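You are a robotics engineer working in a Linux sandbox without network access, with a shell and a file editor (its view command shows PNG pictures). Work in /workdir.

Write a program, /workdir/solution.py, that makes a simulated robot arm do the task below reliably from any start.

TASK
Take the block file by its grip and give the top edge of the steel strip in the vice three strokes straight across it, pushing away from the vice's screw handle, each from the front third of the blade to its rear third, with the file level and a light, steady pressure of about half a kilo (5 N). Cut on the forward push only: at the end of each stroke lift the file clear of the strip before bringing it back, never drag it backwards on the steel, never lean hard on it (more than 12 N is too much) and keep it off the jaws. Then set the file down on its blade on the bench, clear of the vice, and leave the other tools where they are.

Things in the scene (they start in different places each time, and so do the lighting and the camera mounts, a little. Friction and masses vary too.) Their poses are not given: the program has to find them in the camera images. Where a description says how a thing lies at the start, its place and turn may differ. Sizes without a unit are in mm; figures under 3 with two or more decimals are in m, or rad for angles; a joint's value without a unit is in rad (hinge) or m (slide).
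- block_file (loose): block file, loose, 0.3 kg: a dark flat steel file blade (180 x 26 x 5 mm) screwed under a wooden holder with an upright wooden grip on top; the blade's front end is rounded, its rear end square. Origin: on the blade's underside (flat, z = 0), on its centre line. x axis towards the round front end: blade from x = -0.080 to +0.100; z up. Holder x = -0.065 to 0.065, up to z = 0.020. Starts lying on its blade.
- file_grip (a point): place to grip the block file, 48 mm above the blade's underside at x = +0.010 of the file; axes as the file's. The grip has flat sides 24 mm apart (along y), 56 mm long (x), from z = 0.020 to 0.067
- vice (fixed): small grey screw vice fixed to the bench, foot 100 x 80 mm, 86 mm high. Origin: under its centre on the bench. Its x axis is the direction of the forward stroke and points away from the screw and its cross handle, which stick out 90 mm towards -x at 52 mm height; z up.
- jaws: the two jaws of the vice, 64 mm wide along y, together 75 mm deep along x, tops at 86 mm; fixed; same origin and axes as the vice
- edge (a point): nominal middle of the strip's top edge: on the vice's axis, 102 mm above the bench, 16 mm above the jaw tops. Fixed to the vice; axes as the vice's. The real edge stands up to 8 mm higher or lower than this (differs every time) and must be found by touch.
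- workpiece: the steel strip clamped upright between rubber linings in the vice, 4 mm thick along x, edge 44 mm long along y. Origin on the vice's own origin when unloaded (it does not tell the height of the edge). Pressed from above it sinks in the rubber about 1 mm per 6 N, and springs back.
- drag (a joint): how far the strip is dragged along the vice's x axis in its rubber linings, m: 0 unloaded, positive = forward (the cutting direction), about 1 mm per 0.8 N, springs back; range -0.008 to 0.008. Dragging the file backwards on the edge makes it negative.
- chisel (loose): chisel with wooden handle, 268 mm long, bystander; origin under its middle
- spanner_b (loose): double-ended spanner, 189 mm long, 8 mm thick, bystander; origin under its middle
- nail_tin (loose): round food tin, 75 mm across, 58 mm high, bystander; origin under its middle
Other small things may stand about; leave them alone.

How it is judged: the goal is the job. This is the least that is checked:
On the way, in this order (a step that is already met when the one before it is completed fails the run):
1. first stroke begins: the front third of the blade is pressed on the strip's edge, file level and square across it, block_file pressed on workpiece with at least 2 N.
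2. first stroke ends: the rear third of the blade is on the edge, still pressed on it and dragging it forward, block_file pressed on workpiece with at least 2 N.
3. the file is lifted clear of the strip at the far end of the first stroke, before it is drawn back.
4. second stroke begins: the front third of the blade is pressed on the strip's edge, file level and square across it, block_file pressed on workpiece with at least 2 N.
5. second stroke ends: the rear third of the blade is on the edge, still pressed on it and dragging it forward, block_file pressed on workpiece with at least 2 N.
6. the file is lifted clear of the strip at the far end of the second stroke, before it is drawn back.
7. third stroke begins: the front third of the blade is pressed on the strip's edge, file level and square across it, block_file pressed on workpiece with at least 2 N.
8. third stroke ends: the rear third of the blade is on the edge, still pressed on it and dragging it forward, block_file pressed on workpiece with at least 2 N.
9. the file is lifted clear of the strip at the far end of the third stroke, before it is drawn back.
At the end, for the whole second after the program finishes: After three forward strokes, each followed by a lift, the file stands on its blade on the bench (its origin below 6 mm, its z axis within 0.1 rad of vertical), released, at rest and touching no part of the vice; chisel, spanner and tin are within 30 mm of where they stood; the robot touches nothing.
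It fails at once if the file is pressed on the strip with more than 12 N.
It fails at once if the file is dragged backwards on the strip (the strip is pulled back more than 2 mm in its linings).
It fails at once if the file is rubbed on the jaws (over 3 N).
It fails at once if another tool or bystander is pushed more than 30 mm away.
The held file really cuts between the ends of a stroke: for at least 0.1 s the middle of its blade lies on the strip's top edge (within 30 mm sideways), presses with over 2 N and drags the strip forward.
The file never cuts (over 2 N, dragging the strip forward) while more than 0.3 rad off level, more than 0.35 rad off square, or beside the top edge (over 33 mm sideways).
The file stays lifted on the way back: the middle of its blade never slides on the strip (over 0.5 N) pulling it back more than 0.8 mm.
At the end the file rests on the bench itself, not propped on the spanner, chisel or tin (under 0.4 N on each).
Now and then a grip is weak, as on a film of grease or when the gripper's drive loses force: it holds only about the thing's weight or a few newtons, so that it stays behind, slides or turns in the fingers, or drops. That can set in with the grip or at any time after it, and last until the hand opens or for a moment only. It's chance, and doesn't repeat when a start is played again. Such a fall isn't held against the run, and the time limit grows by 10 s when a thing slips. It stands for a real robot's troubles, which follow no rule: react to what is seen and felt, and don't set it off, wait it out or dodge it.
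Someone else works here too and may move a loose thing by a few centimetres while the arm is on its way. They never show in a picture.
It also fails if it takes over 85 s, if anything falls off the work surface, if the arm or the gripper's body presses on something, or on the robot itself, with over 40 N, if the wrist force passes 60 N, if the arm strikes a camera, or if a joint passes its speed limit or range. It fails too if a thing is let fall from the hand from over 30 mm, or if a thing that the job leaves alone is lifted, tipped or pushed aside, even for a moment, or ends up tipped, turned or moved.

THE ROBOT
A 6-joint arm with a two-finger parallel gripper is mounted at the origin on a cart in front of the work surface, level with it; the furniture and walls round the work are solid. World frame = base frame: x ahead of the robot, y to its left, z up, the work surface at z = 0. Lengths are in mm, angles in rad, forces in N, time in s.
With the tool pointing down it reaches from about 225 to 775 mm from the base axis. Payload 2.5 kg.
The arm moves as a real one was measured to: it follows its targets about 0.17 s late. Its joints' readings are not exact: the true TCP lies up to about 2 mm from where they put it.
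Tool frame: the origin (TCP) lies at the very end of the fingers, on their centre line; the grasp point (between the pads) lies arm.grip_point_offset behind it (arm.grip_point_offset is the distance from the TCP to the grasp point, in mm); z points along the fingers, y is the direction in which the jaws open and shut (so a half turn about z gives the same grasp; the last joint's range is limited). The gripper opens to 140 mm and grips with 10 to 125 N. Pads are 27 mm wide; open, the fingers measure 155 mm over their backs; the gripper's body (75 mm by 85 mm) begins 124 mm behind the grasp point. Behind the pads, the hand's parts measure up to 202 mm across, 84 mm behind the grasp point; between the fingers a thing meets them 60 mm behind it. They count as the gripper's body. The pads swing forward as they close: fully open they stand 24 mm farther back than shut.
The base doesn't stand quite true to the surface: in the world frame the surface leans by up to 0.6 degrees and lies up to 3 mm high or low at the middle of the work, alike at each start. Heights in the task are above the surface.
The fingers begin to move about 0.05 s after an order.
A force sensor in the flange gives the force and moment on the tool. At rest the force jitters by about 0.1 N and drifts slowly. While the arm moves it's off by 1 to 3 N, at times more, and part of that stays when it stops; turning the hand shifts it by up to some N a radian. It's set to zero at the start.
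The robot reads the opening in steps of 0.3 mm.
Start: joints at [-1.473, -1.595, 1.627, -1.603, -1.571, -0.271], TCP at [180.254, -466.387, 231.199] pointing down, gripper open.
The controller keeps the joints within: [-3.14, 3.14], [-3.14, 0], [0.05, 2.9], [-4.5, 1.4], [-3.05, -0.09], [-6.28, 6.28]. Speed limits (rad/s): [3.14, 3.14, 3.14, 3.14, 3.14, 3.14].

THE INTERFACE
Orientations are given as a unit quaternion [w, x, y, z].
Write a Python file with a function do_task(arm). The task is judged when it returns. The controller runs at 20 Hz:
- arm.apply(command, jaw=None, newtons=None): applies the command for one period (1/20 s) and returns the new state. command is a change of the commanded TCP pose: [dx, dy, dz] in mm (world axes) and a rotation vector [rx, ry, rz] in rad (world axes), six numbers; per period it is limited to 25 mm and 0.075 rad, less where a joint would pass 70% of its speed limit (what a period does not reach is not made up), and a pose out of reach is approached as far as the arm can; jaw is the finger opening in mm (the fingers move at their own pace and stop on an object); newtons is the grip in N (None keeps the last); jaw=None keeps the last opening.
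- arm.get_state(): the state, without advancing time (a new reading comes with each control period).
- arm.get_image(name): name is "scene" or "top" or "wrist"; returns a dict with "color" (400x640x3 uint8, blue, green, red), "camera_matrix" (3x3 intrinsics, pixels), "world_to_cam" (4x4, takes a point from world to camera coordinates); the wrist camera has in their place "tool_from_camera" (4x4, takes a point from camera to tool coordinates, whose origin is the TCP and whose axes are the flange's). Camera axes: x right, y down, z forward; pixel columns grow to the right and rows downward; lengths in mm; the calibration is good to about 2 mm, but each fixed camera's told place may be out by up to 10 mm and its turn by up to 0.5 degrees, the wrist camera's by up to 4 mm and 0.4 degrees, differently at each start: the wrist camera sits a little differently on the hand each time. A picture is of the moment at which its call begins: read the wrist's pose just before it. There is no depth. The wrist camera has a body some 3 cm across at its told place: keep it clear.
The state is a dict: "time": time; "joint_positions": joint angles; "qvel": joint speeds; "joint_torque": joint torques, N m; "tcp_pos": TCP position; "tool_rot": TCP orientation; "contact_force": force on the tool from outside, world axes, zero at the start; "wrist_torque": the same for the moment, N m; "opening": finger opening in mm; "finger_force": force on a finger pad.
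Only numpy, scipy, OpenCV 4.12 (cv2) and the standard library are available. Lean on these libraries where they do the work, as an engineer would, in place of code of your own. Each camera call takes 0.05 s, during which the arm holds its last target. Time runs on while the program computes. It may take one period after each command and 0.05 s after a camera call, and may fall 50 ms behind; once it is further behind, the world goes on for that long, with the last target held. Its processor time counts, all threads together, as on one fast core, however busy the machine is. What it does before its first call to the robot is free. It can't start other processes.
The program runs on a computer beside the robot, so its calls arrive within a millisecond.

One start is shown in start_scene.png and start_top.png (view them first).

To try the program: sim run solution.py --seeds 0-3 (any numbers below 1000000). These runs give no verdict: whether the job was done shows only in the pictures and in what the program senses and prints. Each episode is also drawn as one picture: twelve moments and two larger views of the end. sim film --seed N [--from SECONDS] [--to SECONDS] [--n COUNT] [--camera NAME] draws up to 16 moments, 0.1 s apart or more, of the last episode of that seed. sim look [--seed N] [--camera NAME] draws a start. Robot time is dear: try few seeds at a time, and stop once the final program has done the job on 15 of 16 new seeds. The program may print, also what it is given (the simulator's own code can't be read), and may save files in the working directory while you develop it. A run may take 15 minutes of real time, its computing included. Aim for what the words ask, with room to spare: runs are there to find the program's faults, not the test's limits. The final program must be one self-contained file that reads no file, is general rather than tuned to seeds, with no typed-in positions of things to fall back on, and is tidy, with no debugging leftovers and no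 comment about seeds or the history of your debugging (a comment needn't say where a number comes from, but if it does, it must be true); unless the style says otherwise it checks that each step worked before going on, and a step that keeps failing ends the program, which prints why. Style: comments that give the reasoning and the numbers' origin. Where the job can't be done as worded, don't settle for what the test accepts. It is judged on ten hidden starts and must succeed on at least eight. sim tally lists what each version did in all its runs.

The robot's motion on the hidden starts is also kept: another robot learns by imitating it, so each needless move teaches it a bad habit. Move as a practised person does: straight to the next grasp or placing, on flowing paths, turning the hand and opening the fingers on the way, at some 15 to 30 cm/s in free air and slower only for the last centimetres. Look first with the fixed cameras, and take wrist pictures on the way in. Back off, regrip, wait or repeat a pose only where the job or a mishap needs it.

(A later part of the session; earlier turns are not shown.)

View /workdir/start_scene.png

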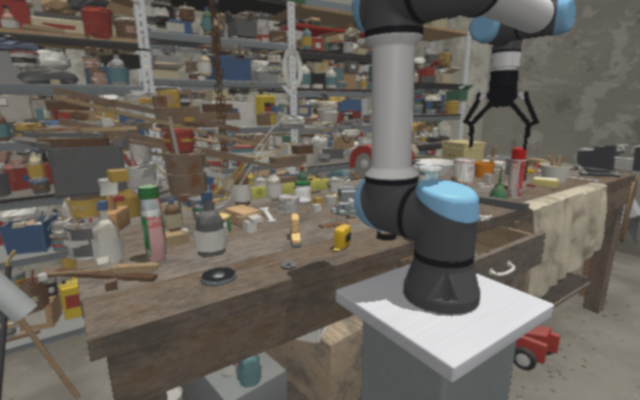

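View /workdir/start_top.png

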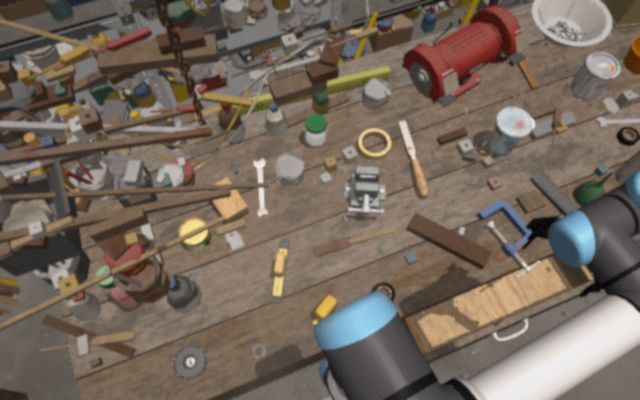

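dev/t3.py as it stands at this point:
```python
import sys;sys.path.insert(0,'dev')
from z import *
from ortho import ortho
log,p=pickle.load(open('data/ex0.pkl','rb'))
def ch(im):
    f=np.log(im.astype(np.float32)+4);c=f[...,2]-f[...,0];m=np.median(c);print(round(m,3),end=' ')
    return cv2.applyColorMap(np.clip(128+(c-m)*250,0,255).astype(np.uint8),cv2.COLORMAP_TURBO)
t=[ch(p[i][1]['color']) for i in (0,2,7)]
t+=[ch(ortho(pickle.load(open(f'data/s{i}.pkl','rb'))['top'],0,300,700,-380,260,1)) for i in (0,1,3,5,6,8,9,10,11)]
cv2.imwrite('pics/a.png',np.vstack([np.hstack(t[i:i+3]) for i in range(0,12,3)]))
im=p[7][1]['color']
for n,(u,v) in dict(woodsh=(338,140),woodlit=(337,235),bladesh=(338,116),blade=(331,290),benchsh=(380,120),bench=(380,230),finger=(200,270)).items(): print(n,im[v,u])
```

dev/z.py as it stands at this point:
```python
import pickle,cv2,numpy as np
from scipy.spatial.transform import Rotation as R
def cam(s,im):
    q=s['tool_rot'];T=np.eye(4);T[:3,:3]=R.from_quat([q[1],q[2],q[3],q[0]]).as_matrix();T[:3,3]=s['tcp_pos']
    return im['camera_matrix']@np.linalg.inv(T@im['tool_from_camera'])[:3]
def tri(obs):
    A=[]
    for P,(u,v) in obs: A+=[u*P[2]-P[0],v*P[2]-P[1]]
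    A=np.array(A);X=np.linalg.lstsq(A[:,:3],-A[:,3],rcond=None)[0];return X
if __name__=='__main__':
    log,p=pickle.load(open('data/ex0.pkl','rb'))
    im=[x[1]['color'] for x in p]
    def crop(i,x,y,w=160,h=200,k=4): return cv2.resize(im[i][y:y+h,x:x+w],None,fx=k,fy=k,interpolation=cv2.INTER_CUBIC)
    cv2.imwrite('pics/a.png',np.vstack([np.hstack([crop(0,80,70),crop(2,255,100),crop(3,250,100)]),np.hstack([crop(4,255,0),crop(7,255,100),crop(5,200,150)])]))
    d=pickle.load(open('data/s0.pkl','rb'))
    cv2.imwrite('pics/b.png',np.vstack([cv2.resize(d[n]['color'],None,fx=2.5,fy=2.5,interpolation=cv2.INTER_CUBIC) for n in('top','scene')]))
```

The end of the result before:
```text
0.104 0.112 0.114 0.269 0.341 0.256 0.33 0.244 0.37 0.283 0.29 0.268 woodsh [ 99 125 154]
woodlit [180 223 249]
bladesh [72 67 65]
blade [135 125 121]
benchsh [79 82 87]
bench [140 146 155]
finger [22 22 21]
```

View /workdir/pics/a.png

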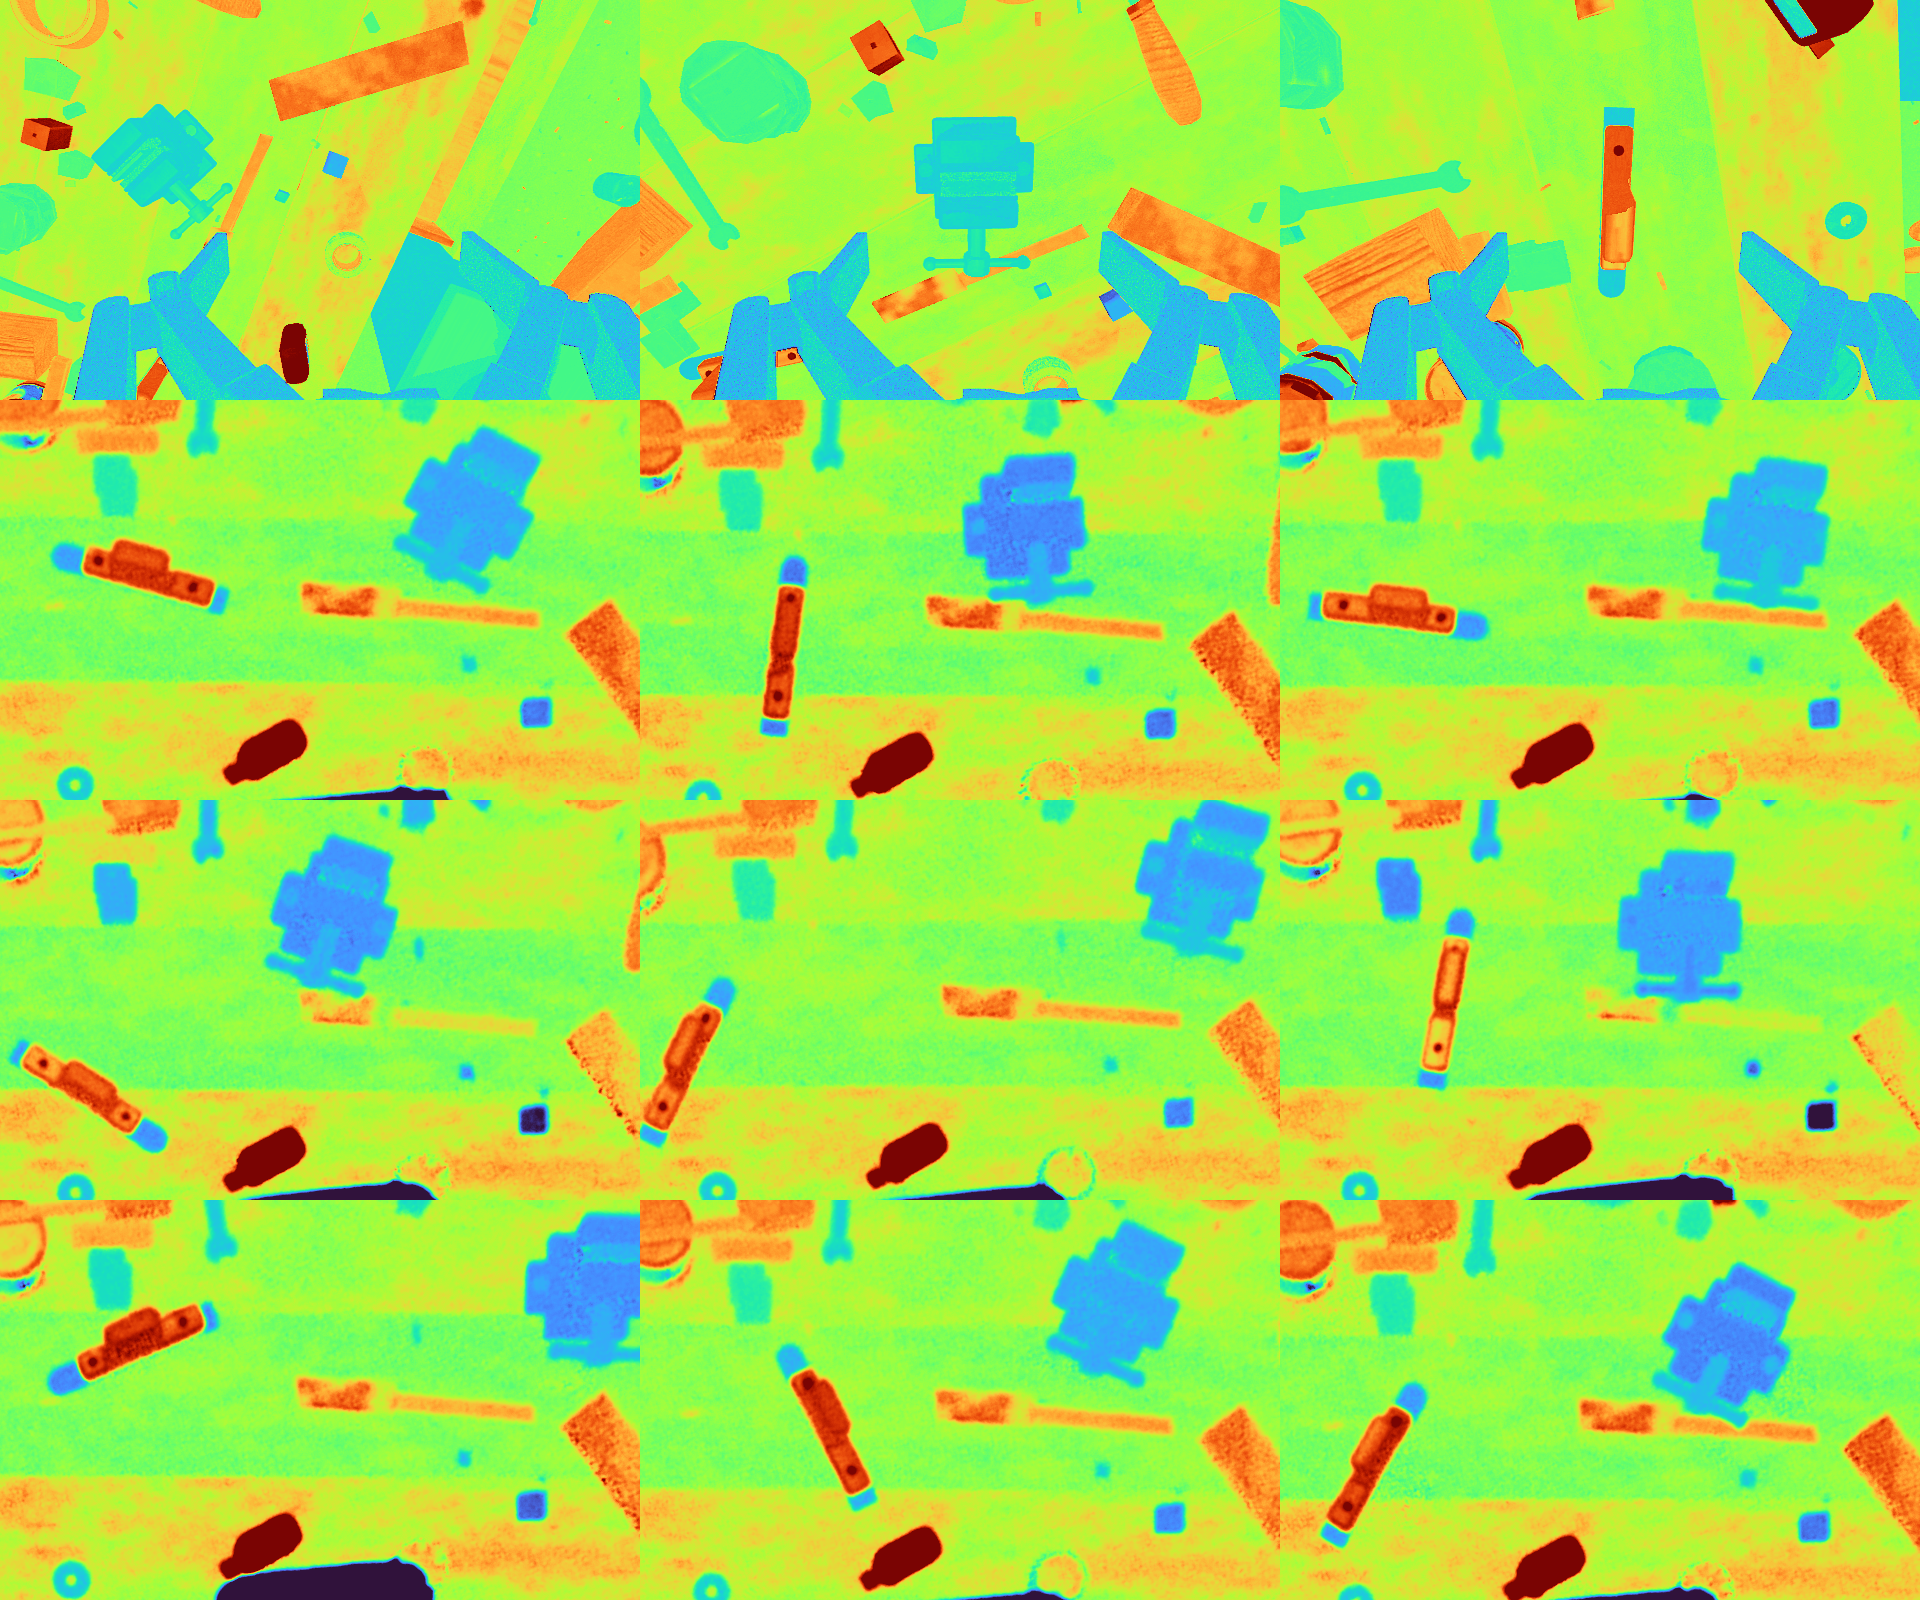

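```bash
cd /workdir; cat > dev/vis.py <<'E'
import itertools
import cv2
import numpy as np
from scipy.optimize import approx_fprime, least_squares
from scipy.spatial.transform import Rotation

cv2.setNumThreads(1)

WOOD, STEEL = 1.0, -1.0


def box(xs, ys, zs, bevel=0.0):
    """Corners of a box; a bevel stands in for rounded edges."""
    corners = np.array(list(itertools.product(xs, ys, zs)), float)
    inward = bevel * np.sign(corners.mean(0) - corners)
    return np.vstack([corners + inward * keep for keep in 1 - np.eye(3)])


def ball(centre, r):
    return box(*[(c - r, c + r) for c in centre], bevel=0.6 * r)


NOSE = [(87 + 13 * np.cos(a), 13 * np.sin(a), z) for a in np.linspace(-np.pi / 2, np.pi / 2, 7) for z in (0, 5)]
FILE = [(np.vstack([box((-80, 87), (-13, 13), (0, 5)), NOSE]), STEEL),
        (box((-65, 65), (-12, 12), (5, 20), 2), WOOD),
        (box((-18, 38), (-12, 12), (18, 67), 4), WOOD)]
VICE = [(part, STEEL) for part in (
    box((-50, 50), (-40, 40), (0, 14), 2),
    box((-24, 24), (-58, 58), (0, 12), 2),
    box((-37.5, 37.5), (-32, 32), (14, 86), 2),
    box((-2, 2), (-22, 22), (86, 102)),
    box((-72, -37), (-7.5, 7.5), (44.5, 59.5), 3),
    box((-90, -72), (-11, 11), (41, 63), 3),
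    box((-84, -76), (-43, 43), (48, 56), 2),
    ball((-80, 43, 52), 6), ball((-80, -43, 52), 6))]


def frame(position=(0, 0, 0), yaw=0.0, pitch=0.0, roll=0.0):
    T = np.eye(4)
    T[:3, :3] = Rotation.from_euler("xyz", [roll, pitch, yaw]).as_matrix()
    T[:3, 3] = position
    return T


def yaw_of(T):
    return np.arctan2(T[1, 0], T[0, 0])


def tool_frame(state):
    T = frame(state["tcp_pos"])
    T[:3, :3] = Rotation.from_quat(state["tool_rot"], scalar_first=True).as_matrix()
    return T


def finger_mask(colour):
    dark = cv2.morphologyEx(cv2.inRange(colour, (0, 0, 0), (42, 42, 42)), cv2.MORPH_OPEN, np.ones((3, 3)))
    _, labels = cv2.connectedComponents(dark)
    mask = np.zeros_like(dark)
    for label in np.unique(labels[-1][labels[-1] > 0]):
        mask[labels == label] = 1
    return mask


class View:
    def __init__(self, colour, projection, hidden=None):
        self.P = projection
        blue, _, red = cv2.split(cv2.blur(colour, (2, 2)).astype(np.float32) + 4) if 0 else cv2.split(colour.astype(np.float32) + 4)
        warmth = cv2.log(red / blue)
        self.seen = np.ones(colour.shape[:2], np.float32)
        if hidden is not None:
            self.seen -= cv2.dilate(hidden, np.ones((5, 5)))
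        warmth -= np.median(warmth[::6, ::6][self.seen[::6, ::6] > 0])
        self.tone = np.sign(warmth) * np.clip((np.abs(warmth) - 0.05) / 0.1, 0, 1)
        self.tone[(red > 253) & (red - blue > 30)] = WOOD


class Patch:
    """Part of a view, laid flat"""
    def __init__(self, view, plane, half, step):
        self.size = tuple(int(2 * h / step) for h in half)
        grid = plane @ np.array([[step, 0, -half[0]], [0, step, -half[1]], [0, 0, 0], [0, 0, 1]])
        H = view.P @ grid
        flags = cv2.INTER_LINEAR | cv2.WARP_INVERSE_MAP
        self.seen = cv2.warpPerspective(view.seen, H, self.size, flags=flags)
        self.tone = cv2.warpPerspective(view.tone, H, self.size, flags=flags) * self.seen
        self.P = np.linalg.solve(H, view.P)
        self.grid = grid

    def draw(self, model, pose):
        canvas = np.full(self.size[::-1], 128, np.uint8)
        P = self.P @ pose
        for corners, tone in model:
            q = corners @ P[:, :3].T + P[:, 3]
            hull = cv2.convexHull((16 * q[:, :2] / q[:, 2:]).astype(np.int32))
            cv2.fillConvexPoly(canvas, hull, 128 + 100 * tone, cv2.LINE_AA, 4)
        return (canvas.astype(np.float32) - 128) / 100


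def raised(pose, z):
    return frame(pose[:3, 3] + (0, 0, z), yaw_of(pose))


def search(view, model, pose, reach, turns, keep=1):
    step, margin = 4.0, 132
    plane = frame(pose[:3, 3] + (0, 0, 20))
    field = Patch(view, plane, np.add(reach, margin), step)
    stamp = Patch(view, plane, (margin, margin), step)
    found = []
    for turn in turns:
        turned = frame(pose[:3, 3], turn) @ frame(-pose[:3, 3]) @ pose
        shape = stamp.draw(model, turned)
        inside = (np.abs(shape) > 0.3).astype(np.float32)
        ...
E
cat > dev/t4.py <<'E'
import sys;sys.path.insert(0,'dev')
from vis import *
import pickle
out=[]
for i in range(12):
    w=pickle.load(open(f'data/s{i}.pkl','rb'))['wrist'];m=finger_mask(w['color'])
    K=w['camera_matrix'];T=w['tool_from_camera'];tips=[]
    for side,sl in ((0,slice(180,280)),(1,slice(410,520))):
        s=m[:,sl];top=np.argmax(s.sum(1)>=5);cols=np.nonzero(s[top+3])[0];u=sl.start+(cols.max()+.5 if side==0 else cols.min()-.5)
        r=T[:3,:3]@np.linalg.solve(K,[u,top-.5,1]);tips.append(T[:3,3]+r*(-24-T[2,3])/r[2])
    print(i,np.round(np.mean(tips,0),1),np.round(tips[1]-tips[0],1),w['color'][300,190])
    c=w['color'].copy();c[m>0,2]=200;out.append(c[150:])
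cv2.imwrite('pics/a.png',np.vstack([np.hstack(out[i:i+3]) for i in range(0,12,3)]))
E
python3 dev/t4.py
```

View /workdir/pics/a.png

```text
0 [ 12.1   1.1 -24. ] [  0.7 140.8   0. ] [23 20 19]
1 [ -7.   10.9 -24. ] [-38.9 167.6   0. ] [22 19 19]
2 [ 11.8   1.1 -24. ] [  0.  139.7   0. ] [19 17 18]
3 [ 14.    0.2 -24. ] [  0.7 141.1   0. ] [24 21 21]
4 [ 16.2  -0.2 -24. ] [  1.3 137.7   0. ] [21 21 23]
5 [ 17.7   1.  -24. ] [ -0.6 138.7   0. ] [17 16 16]
6 [ 13.4   1.7 -24. ] [  0.7 141.8   0. ] [18 15 15]
7 [ 14.   -0.7 -24. ] [  0.7 140.5   0. ] [15 12 13]
8 [ 13.   -0.7 -24. ] [  0.  140.7   0. ] [15 12 13]
9 [  2.5   1.7 -24. ] [  9.7 168.2   0. ] [27 27 29]
10 [ 12.7  -2.5 -24. ] [  0.7 138.3   0. ] [20 17 19]
11 [ 11.8   2.  -24. ] [  0.  139.1   0. ] [22 19 19]
```

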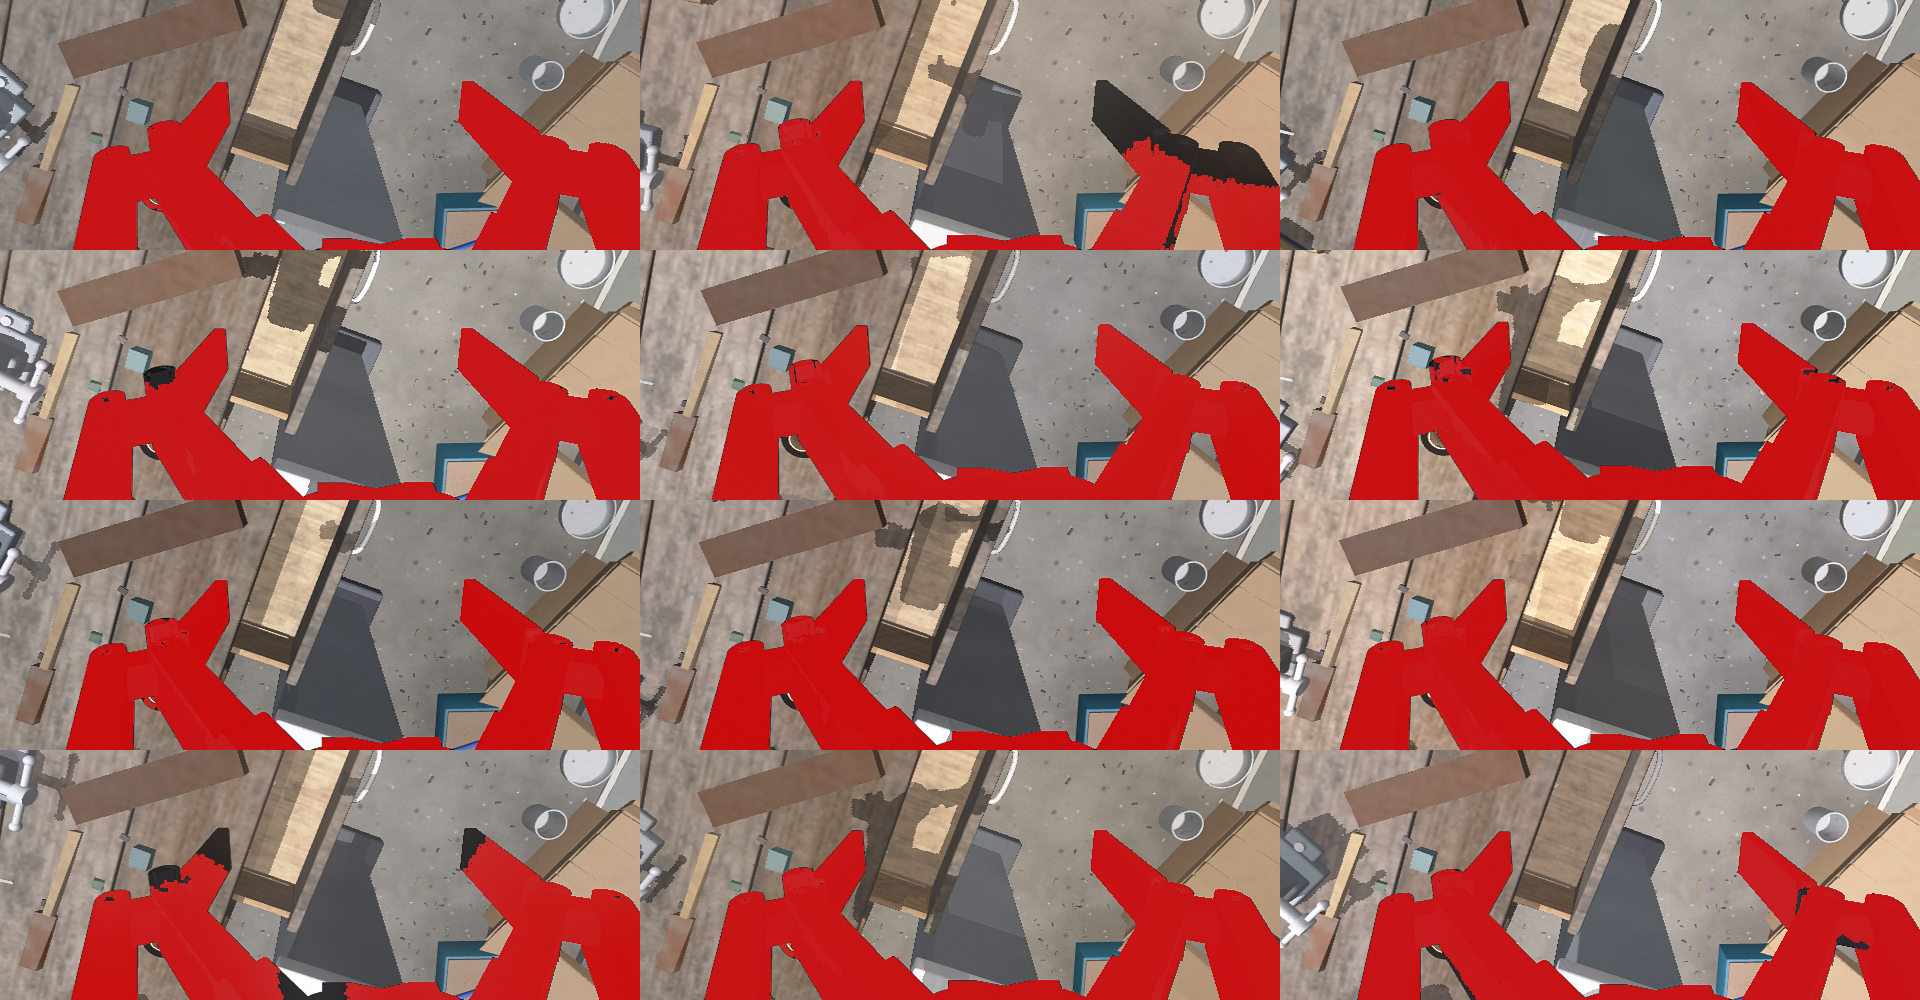

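```bash
cd /workdir; python3 - <<'E'
s=open('dev/vis.py').read()
s=s[:s.index('def finger_mask')]+'''def moved(pose, dx=0.0, dy=0.0, dz=0.0, turn=0.0):
    """The pose shifted along the world's axes and turned about the vertical through its origin."""
    T = frame(yaw=turn) @ pose
    T[:3, 3] = pose[:3, 3] + (dx, dy, dz)
    return T


def outline(P, corners):
    """Outline of a convex part in a picture, in 1/16 pixel."""
    q = corners @ P[:, :3].T + P[:, 3]
    return cv2.convexHull((16 * q[:, :2] / np.maximum(q[:, 2:], 1e-3 * np.abs(q[:, 2]).max())).astype(np.int32))


def finger_parts(opening):
    y = opening / 2
    tip = -24 * (opening / 140) ** 2
    pad = np.vstack([box((-16, 16), (y - 2, y + 9), (tip + 2, tip)), box((-16, 16), (y - 2, y + 18), (tip - 68, tip - 66))])
    link = np.vstack([box((-22, 22), (y - 2, y + 36), (tip - 62, tip - 85)), box((-22, 22), (0, 64), (-165, -150))])
    return [part * (1, side, 1) for part in (pad, link) for side in (1, -1)]


class View:
    def __init__(self, colour, projection, seen=None):
        self.P = projection
        self.seen = np.ones(colour.shape[:2], np.float32) if seen is None else seen
        blue, _, red = cv2.split(colour.astype(np.float32) + 4)
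        warmth = cv2.log(red / blue)
        warmth -= np.median(warmth[::6, ::6][self.seen[::6, ::6] > 0])
        self.tone = np.sign(warmth) * np.clip((np.abs(warmth) - 0.05) / 0.1, 0, 1)
        self.tone[(red > 253) & (red - blue > 30)] = WOOD


def fixed_view(image):
    return View(image["color"], image["camera_matrix"] @ image["world_to_cam"][:3])


def wrist_view(image, state, shift=(0, 0, 0)):
    P = image["camera_matrix"] @ np.linalg.inv(frame(shift) @ image["tool_from_camera"])[:3]
    seen = np.ones(image["color"].shape[:2], np.float32)
    for part in finger_parts(state["opening"]):
        cv2.fillConvexPoly(seen, outline(P, part), 0, cv2.LINE_8, 4)
    return View(image["color"], P @ np.linalg.inv(tool_frame(state)), seen)


class Patch:
    def __init__(self, view, plane, half, step):
        self.size = tuple(int(2 * h / step) for h in half)
        H = view.P @ plane @ np.array([[step, 0, -half[0]], [0, step, -half[1]], [0, 0, 0], [0, 0, 1]])
        flags = cv2.INTER_LINEAR | cv2.WARP_INVERSE_MAP
        self.seen = cv2.warpPerspective(view.seen, H, self.size, flags=flags)
        self.tone = cv2.warpPerspective(view.tone, H, self.size, flags=flags) * self.seen
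        self.P = np.linalg.solve(H, view.P)

    def draw(self, model, pose):
        canvas = np.full(self.size[::-1], 128, np.uint8)
        for corners, tone in model:
            cv2.fillConvexPoly(canvas, outline(self.P @ pose, corners), 128 + 100 * tone, cv2.LINE_AA, 4)
        return (canvas.astype(np.float32) - 128) / 100


def surround(shape, width):
    """The drawn shape with a rim of this many pixels, as a mask."""
    return cv2.dilate((np.abs(shape) > 0.3).astype(np.float32), np.ones((2 * width + 1,) * 2))


def search(view, model, pose, reach, turns):
    """Best places of the model"""
    step, margin = 4.0, 140
    plane = frame(pose[:3, 3] + (0, 0, 30))
    field = Patch(view, plane, np.add(reach, margin), step)
    stamp = Patch(view, plane, (margin, margin), step)
    found = []
    for turn in turns:
        shape = stamp.draw(model, moved(pose, turn=turn))
        # gain = drop in squared error against bare bench, less the thing's tone spilling into its rim
        rim = surround(shape, 3) * (np.abs(shape) <= 0.3)
        gain = cv2.matchTemplate(field.tone, 2 * shape, cv2.TM_CCORR) - cv2.matchTemplate(field.seen, shape ** 2, cv2.TM_CCORR) \\
            - cv2.matchTemplate(field.tone ** 2, rim, cv2.TM_CCORR)
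        _, best, _, at = cv2.minMaxLoc(gain)
        found.append((best / np.sum(shape ** 2), moved(pose, *(np.multiply(at, step) - reach), turn=turn)))
    return sorted(found, key=lambda f: -f[0])


def fit(views, model, pose, step, vary=None, n=3):
    vary = vary or (lambda p: moved(pose, p[0], p[1], turn=p[2] / 70))
    patches = [Patch(view, frame(pose[:3, 3] + (0, 0, 20), yaw_of(pose)), (150, 130), step) for view in views]
    masks = [surround(p.draw(model, pose), int(10 / step)) * p.seen for p in patches]

    def error(p):
        T = vary(p)
        return np.concatenate([cv2.GaussianBlur((patch.draw(model, T) - patch.tone) * mask, (0, 0), 1.2)[::2, ::2][mask[::2, ::2] > 0]
                               for patch, mask in zip(patches, masks)]).astype(float)

    result = least_squares(error, np.zeros(n), lambda p: approx_fprime(p, error, step / 2), method="lm", x_scale=1.0, max_nfev=6, ftol=1e-2)
    pose = vary(result.x)
    shapes = [p.draw(model, pose) for p in patches]
    drawn = np.concatenate([(s * m).ravel() for s, m in zip(shapes, masks)])
    shown = np.concatenate([(p.tone * m).ravel() for p, m in zip(patches, masks)])
    match = drawn @ shown / (np.linalg.norm(drawn) * np.linalg.norm(shown) + 1e-6)
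    visible = drawn @ drawn / sum(np.sum(s ** 2) for s in shapes)
    return pose, match, visible
'''
open('dev/vis.py','w').write(s)
E
cat > dev/t5.py <<'E'
import sys;sys.path.insert(0,'dev')
from vis import *
import pickle,time
np.set_printoptions(precision=1,suppress=True)
def ov(c,v,m,T):
    for k,t in m: cv2.polylines(c,[outline(v.P@T,k)*2+8],True,(0,255,0),1,cv2.LINE_AA,4)
def f(T): return f'{T[:3,3]} {np.degrees(yaw_of(T)):.1f}'
out=[];res={}
for i in range(12):
    im=pickle.load(open(f'data/s{i}.pkl','rb'))['top'];t0=time.process_time();v=fixed_view(im)
    c=cv2.resize(im['color'],None,fx=2,fy=2)
    for name,m in(('file',FILE),('vice',VICE)):
        cand=search(v,m,frame((500,0,0)),(240,420),np.radians(np.arange(0,360,10)));t1=time.process_time()
        fits=[fit([v],m,fit([v],m,T,4)[0],2) for g,T in cand[:4]]
        print(i,name,[round(float(g),2) for g,T in cand[:4]],[(f(T),round(float(a),2)) for T,a,b in fits],round(t1-t0,2),round(time.process_time()-t1,2));t0=time.process_time()
        T=max(fits,key=lambda x:x[1])[0];ov(c,v,m,T);res[i,name]=T
    out.append(c[280:680,380:860])
cv2.imwrite('pics/a.png',np.vstack([np.hstack(out[i:i+4]) for i in range(0,12,4)]))
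log,p=pickle.load(open('data/ex0.pkl','rb'));out=[]
for s,im in p:
    t0=time.process_time();v=wrist_view(im,s);print('view',time.process_time()-t0);c=im['color'].copy();c[v.seen==0,2]=120;c=cv2.resize(c,None,fx=2,fy=2)
    for name,m in(('file',FILE),('vice',VICE)):
        t0=time.process_time();g,T=search(v,m,res[0,name],(60,60),[0])[0];t1=time.process_time()
        T,a,b=fit([v],m,fit([v],m,T,4)[0],1.5);print(name,round(g,2),f(T),round(a,2),round(b,2),round(t1-t0,3),round(time.process_time()-t1,3));ov(c,v,m,T)
    out.append(c)
cv2.imwrite('pics/b.png',np.vstack([np.hstack([out[0],out[2]]),np.hstack([out[5],out[7]])]))
E
python3 dev/t5.py
```

View /workdir/pics/a.png

View /workdir/pics/b.png

```text
0 file [0.68, 0.62, 0.47, 0.4] [('[519.  112.4   0. ] 74.2', 0.96), ('[519.  112.3   0. ] 74.3', 0.96), ('[519.7 114.7   0. ] -106.5', 0.85), ('[ 589.9 -400.8    0. ] 1.9', 0.74)] 0.07 0.03
0 vice [0.87, 0.81, 0.73, 0.69] [('[ 588.3 -205.5    0. ] -28.3', 0.99), ('[ 588.4 -205.5    0. ] -28.2', 0.99), ('[ 588.3 -205.4    0. ] -28.3', 0.99), ('[ 588.4 -205.3    0. ] -26.7', 0.99)] 0.06 0.05
1 file [0.52, 0.31, 0.22, 0.2] [('[444.7 117.6   0. ] -7.3', 0.9), ('[ 550.9 -375.1    0. ] -2.4', 0.74), ('[446.9 117.8   0. ] 173.4', 0.75), ('[ 555.7 -372.6    0. ] -178.2', 0.66)] 0.07 0.03
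1 vice [0.77, 0.75, 0.68, 0.65] [('[ 571.9 -122.     0. ] 4.0', 0.96), ('[ 572.  -121.9    0. ] 4.3', 0.96), ('[ 572. -122.    0.] 3.8', 0.96), ('[ 571.9 -121.9    0. ] 4.0', 0.97)] 0.07 0.05
2 file [0.9, 0.61, 0.32, 0.28] [('[520.  43.   0.] -21.0', 0.97), ('[520.9  43.2   0. ] 160.0', 0.88), ('[520.   43.2   0. ] -20.6', 0.96), ('[520.2  43.2   0. ] -20.8', 0.97)] 0.07 0.03
2 vice [0.87, 0.87, 0.73, 0.71] [('[ 609.2 -104.2    0. ] -25.6', 0.98), ('[ 609.1 -104.2    0. ] -25.6', 0.98), ('[ 609.2 -104.     0. ] -25.4', 0.98), ('[ 609.2 -104.3    0. ] -25.6', 0.98)] 0.07 0.05
3 file [0.7, 0.49, 0.44, 0.35] [('[483.4 151.5   0. ] -97.3', 0.97), ('[483.2 149.7   0. ] 83.5', 0.86), ('[483.3 151.7   0. ] -97.3', 0.97), ('[483.  149.6   0. ] 84.2', 0.86)] 0.07 0.03
3 vice [0.73, 0.65, 0.64, 0.62] [('[ 567.  -222.7    0. ] -8.2', 0.95), ('[ 566.9 -222.7    0. ] -7.9', 0.94), ('[ 567.  -222.6    0. ] -8.3', 0.95), ('[ 566.9 -222.7    0. ] -8.4', 0.94)] 0.07 0.04
4 file [0.72, 0.53, 0.45, 0.34] [('[498.8  84.7   0. ] -27.3', 0.96), ('[501.   83.7   0. ] 153.5', 0.87), ('[498.8  84.7   0. ] -28.0', 0.96), ('[501.2  83.6   0. ] 153.8', 0.87)] 0.07 0.03
4 vice [0.86, 0.83, 0.7, 0.69] [('[601.1 -75.8   0. ] -25.8', 0.99), ('[601.1 -75.8   0. ] -25.8', 0.99), ('[601.1 -75.7   0. ] -25.8', 0.99), ('[601.4 -75.3   0. ] -1.6', 0.91)] 0.07 0.04
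5 file [0.42, 0.26, 0.23, 0.15] [('[ 584.5 -377.9    0. ] -13.8', 0.76), ('[ 586.1 -376.4    0. ] 171.9', 0.7), ('[ 584.4 -377.7    0. ] -10.3', 0.76), ('[406.9 178.9   0. ] -122.2', 0.82)] 0.07 0.03
5 vice [0.84, 0.73, 0.7, 0.63] [('[582.8 -72.2   0. ] -19.2', 0.97), ('[582.8 -72.1   0. ] -19.2', 0.97), ('[582.9 -72.1   0. ] -19.2', 0.97), ('[583.2 -72.6   0. ] -1.5', 0.9)] 0.07 0.04
6 file [0.44, 0.4, 0.29, 0.29] [('[ 568.4 -399.8    0. ] -7.4', 0.75), ('[429.3 216.1   0. ] -25.5', 0.86), ('[ 572.  -398.7    0. ] 174.8', 0.68), ('[429.5 215.9   0. ] -25.5', 0.86)] 0.07 0.03
6 vice [0.81, 0.78, 0.67, 0.67] [('[ 615.8 -296.4    0. ] -15.6', 0.98), ('[ 615.8 -296.2    0. ] -15.3', 0.98), ('[ 615.8 -296.1    0. ] -15.3', 0.98), ('[ 615.7 -296.2    0. ] -15.5', 0.98)] 0.07 0.05
7 file [0.64, 0.57, 0.47, 0.43] [('[472.6 128.3   0. ] 116.0', 0.96), ('[472.  128.4   0. ] 116.1', 0.95), ('[ 550.7 -410.8    0. ] -19.7', 0.75), ('[471.7 129.8   0. ] -65.0', 0.86)] 0.07 0.02
7 vice [0.93, 0.77, 0.77, 0.69] [('[610.6 -67.1   0. ] -20.5', 0.99), ('[610.6 -67.    0. ] -20.5', 0.99), ('[610.6 -67.    0. ] -20.8', 0.99), ('[611.1 -67.    0. ] -0.9', 0.91)] 0.07 0.04
8 file [0.7, 0.36, 0.19, 0.17] [('[492.   95.3   0. ] -9.9', 0.95), ('[494.6  95.4   0. ] 171.0', 0.77), ('[492.   95.5   0. ] -10.5', 0.95), ('[ 572.3 -411.7    0. ] 2.0', 0.62)] 0.07 0.03
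8 vice [0.83, 0.76, 0.68, 0.67] [('[ 572.9 -137.2    0. ] -1.9', 0.97), ('[ 572.9 -137.2    0. ] -2.1', 0.97), ('[ 572.9 -137.1    0. ] -1.9', 0.97), ('[ 572.9 -137.4    0. ] -1.9', 0.97)] 0.07 0.05
9 file [0.71, 0.61, 0.5, 0.32] [('[553.4 119.3   0. ] 114.3', 0.95), ('[553.5 119.3   0. ] 114.4', 0.95), ('[552.  121.6   0. ] -66.9', 0.86), ('[552.2 121.7   0. ] -67.1', 0.86)] 0.07 0.03
9 vice [0.81, 0.76, 0.73, 0.71] [('[ 607.7 -323.3    0. ] -2.3', 0.98), ('[ 607.9 -323.4    0. ] -2.8', 0.98), ('[ 607.7 -323.4    0. ] -2.3', 0.98), ('[ 607.7 -323.3    0. ] -2.1', 0.98)] 0.06 0.05
10 file [0.55, 0.41, 0.36, 0.28] [('[464.8  71.7   0. ] 26.8', 0.93), ('[464.8  71.5   0. ] 27.5', 0.93), ('[ 584.3 -387.4    0. ] -1.3', 0.75), ('[ 584.5 -386.     0. ] 179.7', 0.71)] 0.07 0.03
10 vice [0.84, 0.77, 0.69, 0.67] [('[ 594.4 -212.6    0. ] -23.6', 0.99), ('[ 594.4 -212.7    0. ] -23.6', 0.99), ('[ 594.5 -212.8    0. ] -23.6', 0.99), ('[ 594.5 -212.7    0. ] -23.6', 0.99)] 0.06 0.05
11 file [0.51, 0.37, 0.3, 0.2] [('[428.3 169.8   0. ] -29.4', 0.9), ('[ 567.1 -410.1    0. ] 0.5', 0.7), ('[ 568.1 -407.3    0. ] -177.3', 0.66), ('[428.2 169.5   0. ] -29.7', 0.89)] 0.07 0.02
11 vice [0.79, 0.72, 0.67, 0.65] [('[ 553.9 -184.5    0. ] -27.7', 0.96), ('[ 553.8 -184.6    0. ] -27.9', 0.96), ('[ 553.9 -184.5    0. ] -27.7', 0.96), ('[ 553.8 -184.6    0. ] -27.9', 0.96)] 0.06 0.04
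view 0.0024886519999998136
Traceback (most recent call last):
  File "/workdir/dev/t5.py", line 24, in <module>
    T,a,b=fit([v],m,fit([v],m,T,4)[0],1.5);print(name,round(g,2),f(T),round(a,2),round(b,2),round(t1-t0,3),round(time.process_time()-t1,3));ov(c,v,m,T)
                    ~~~^^^^^^^^^^^
  File "/workdir/dev/vis.py", line 148, in fit
    result = least_squares(error, np.zeros(n), lambda p: approx_fprime(p, error, step / 2), method="lm", x_scale=1.0, max_nfev=6, ftol=1e-2)
ValueError: Method 'lm' doesn't work when the number of residuals is less than the number of variables.
```

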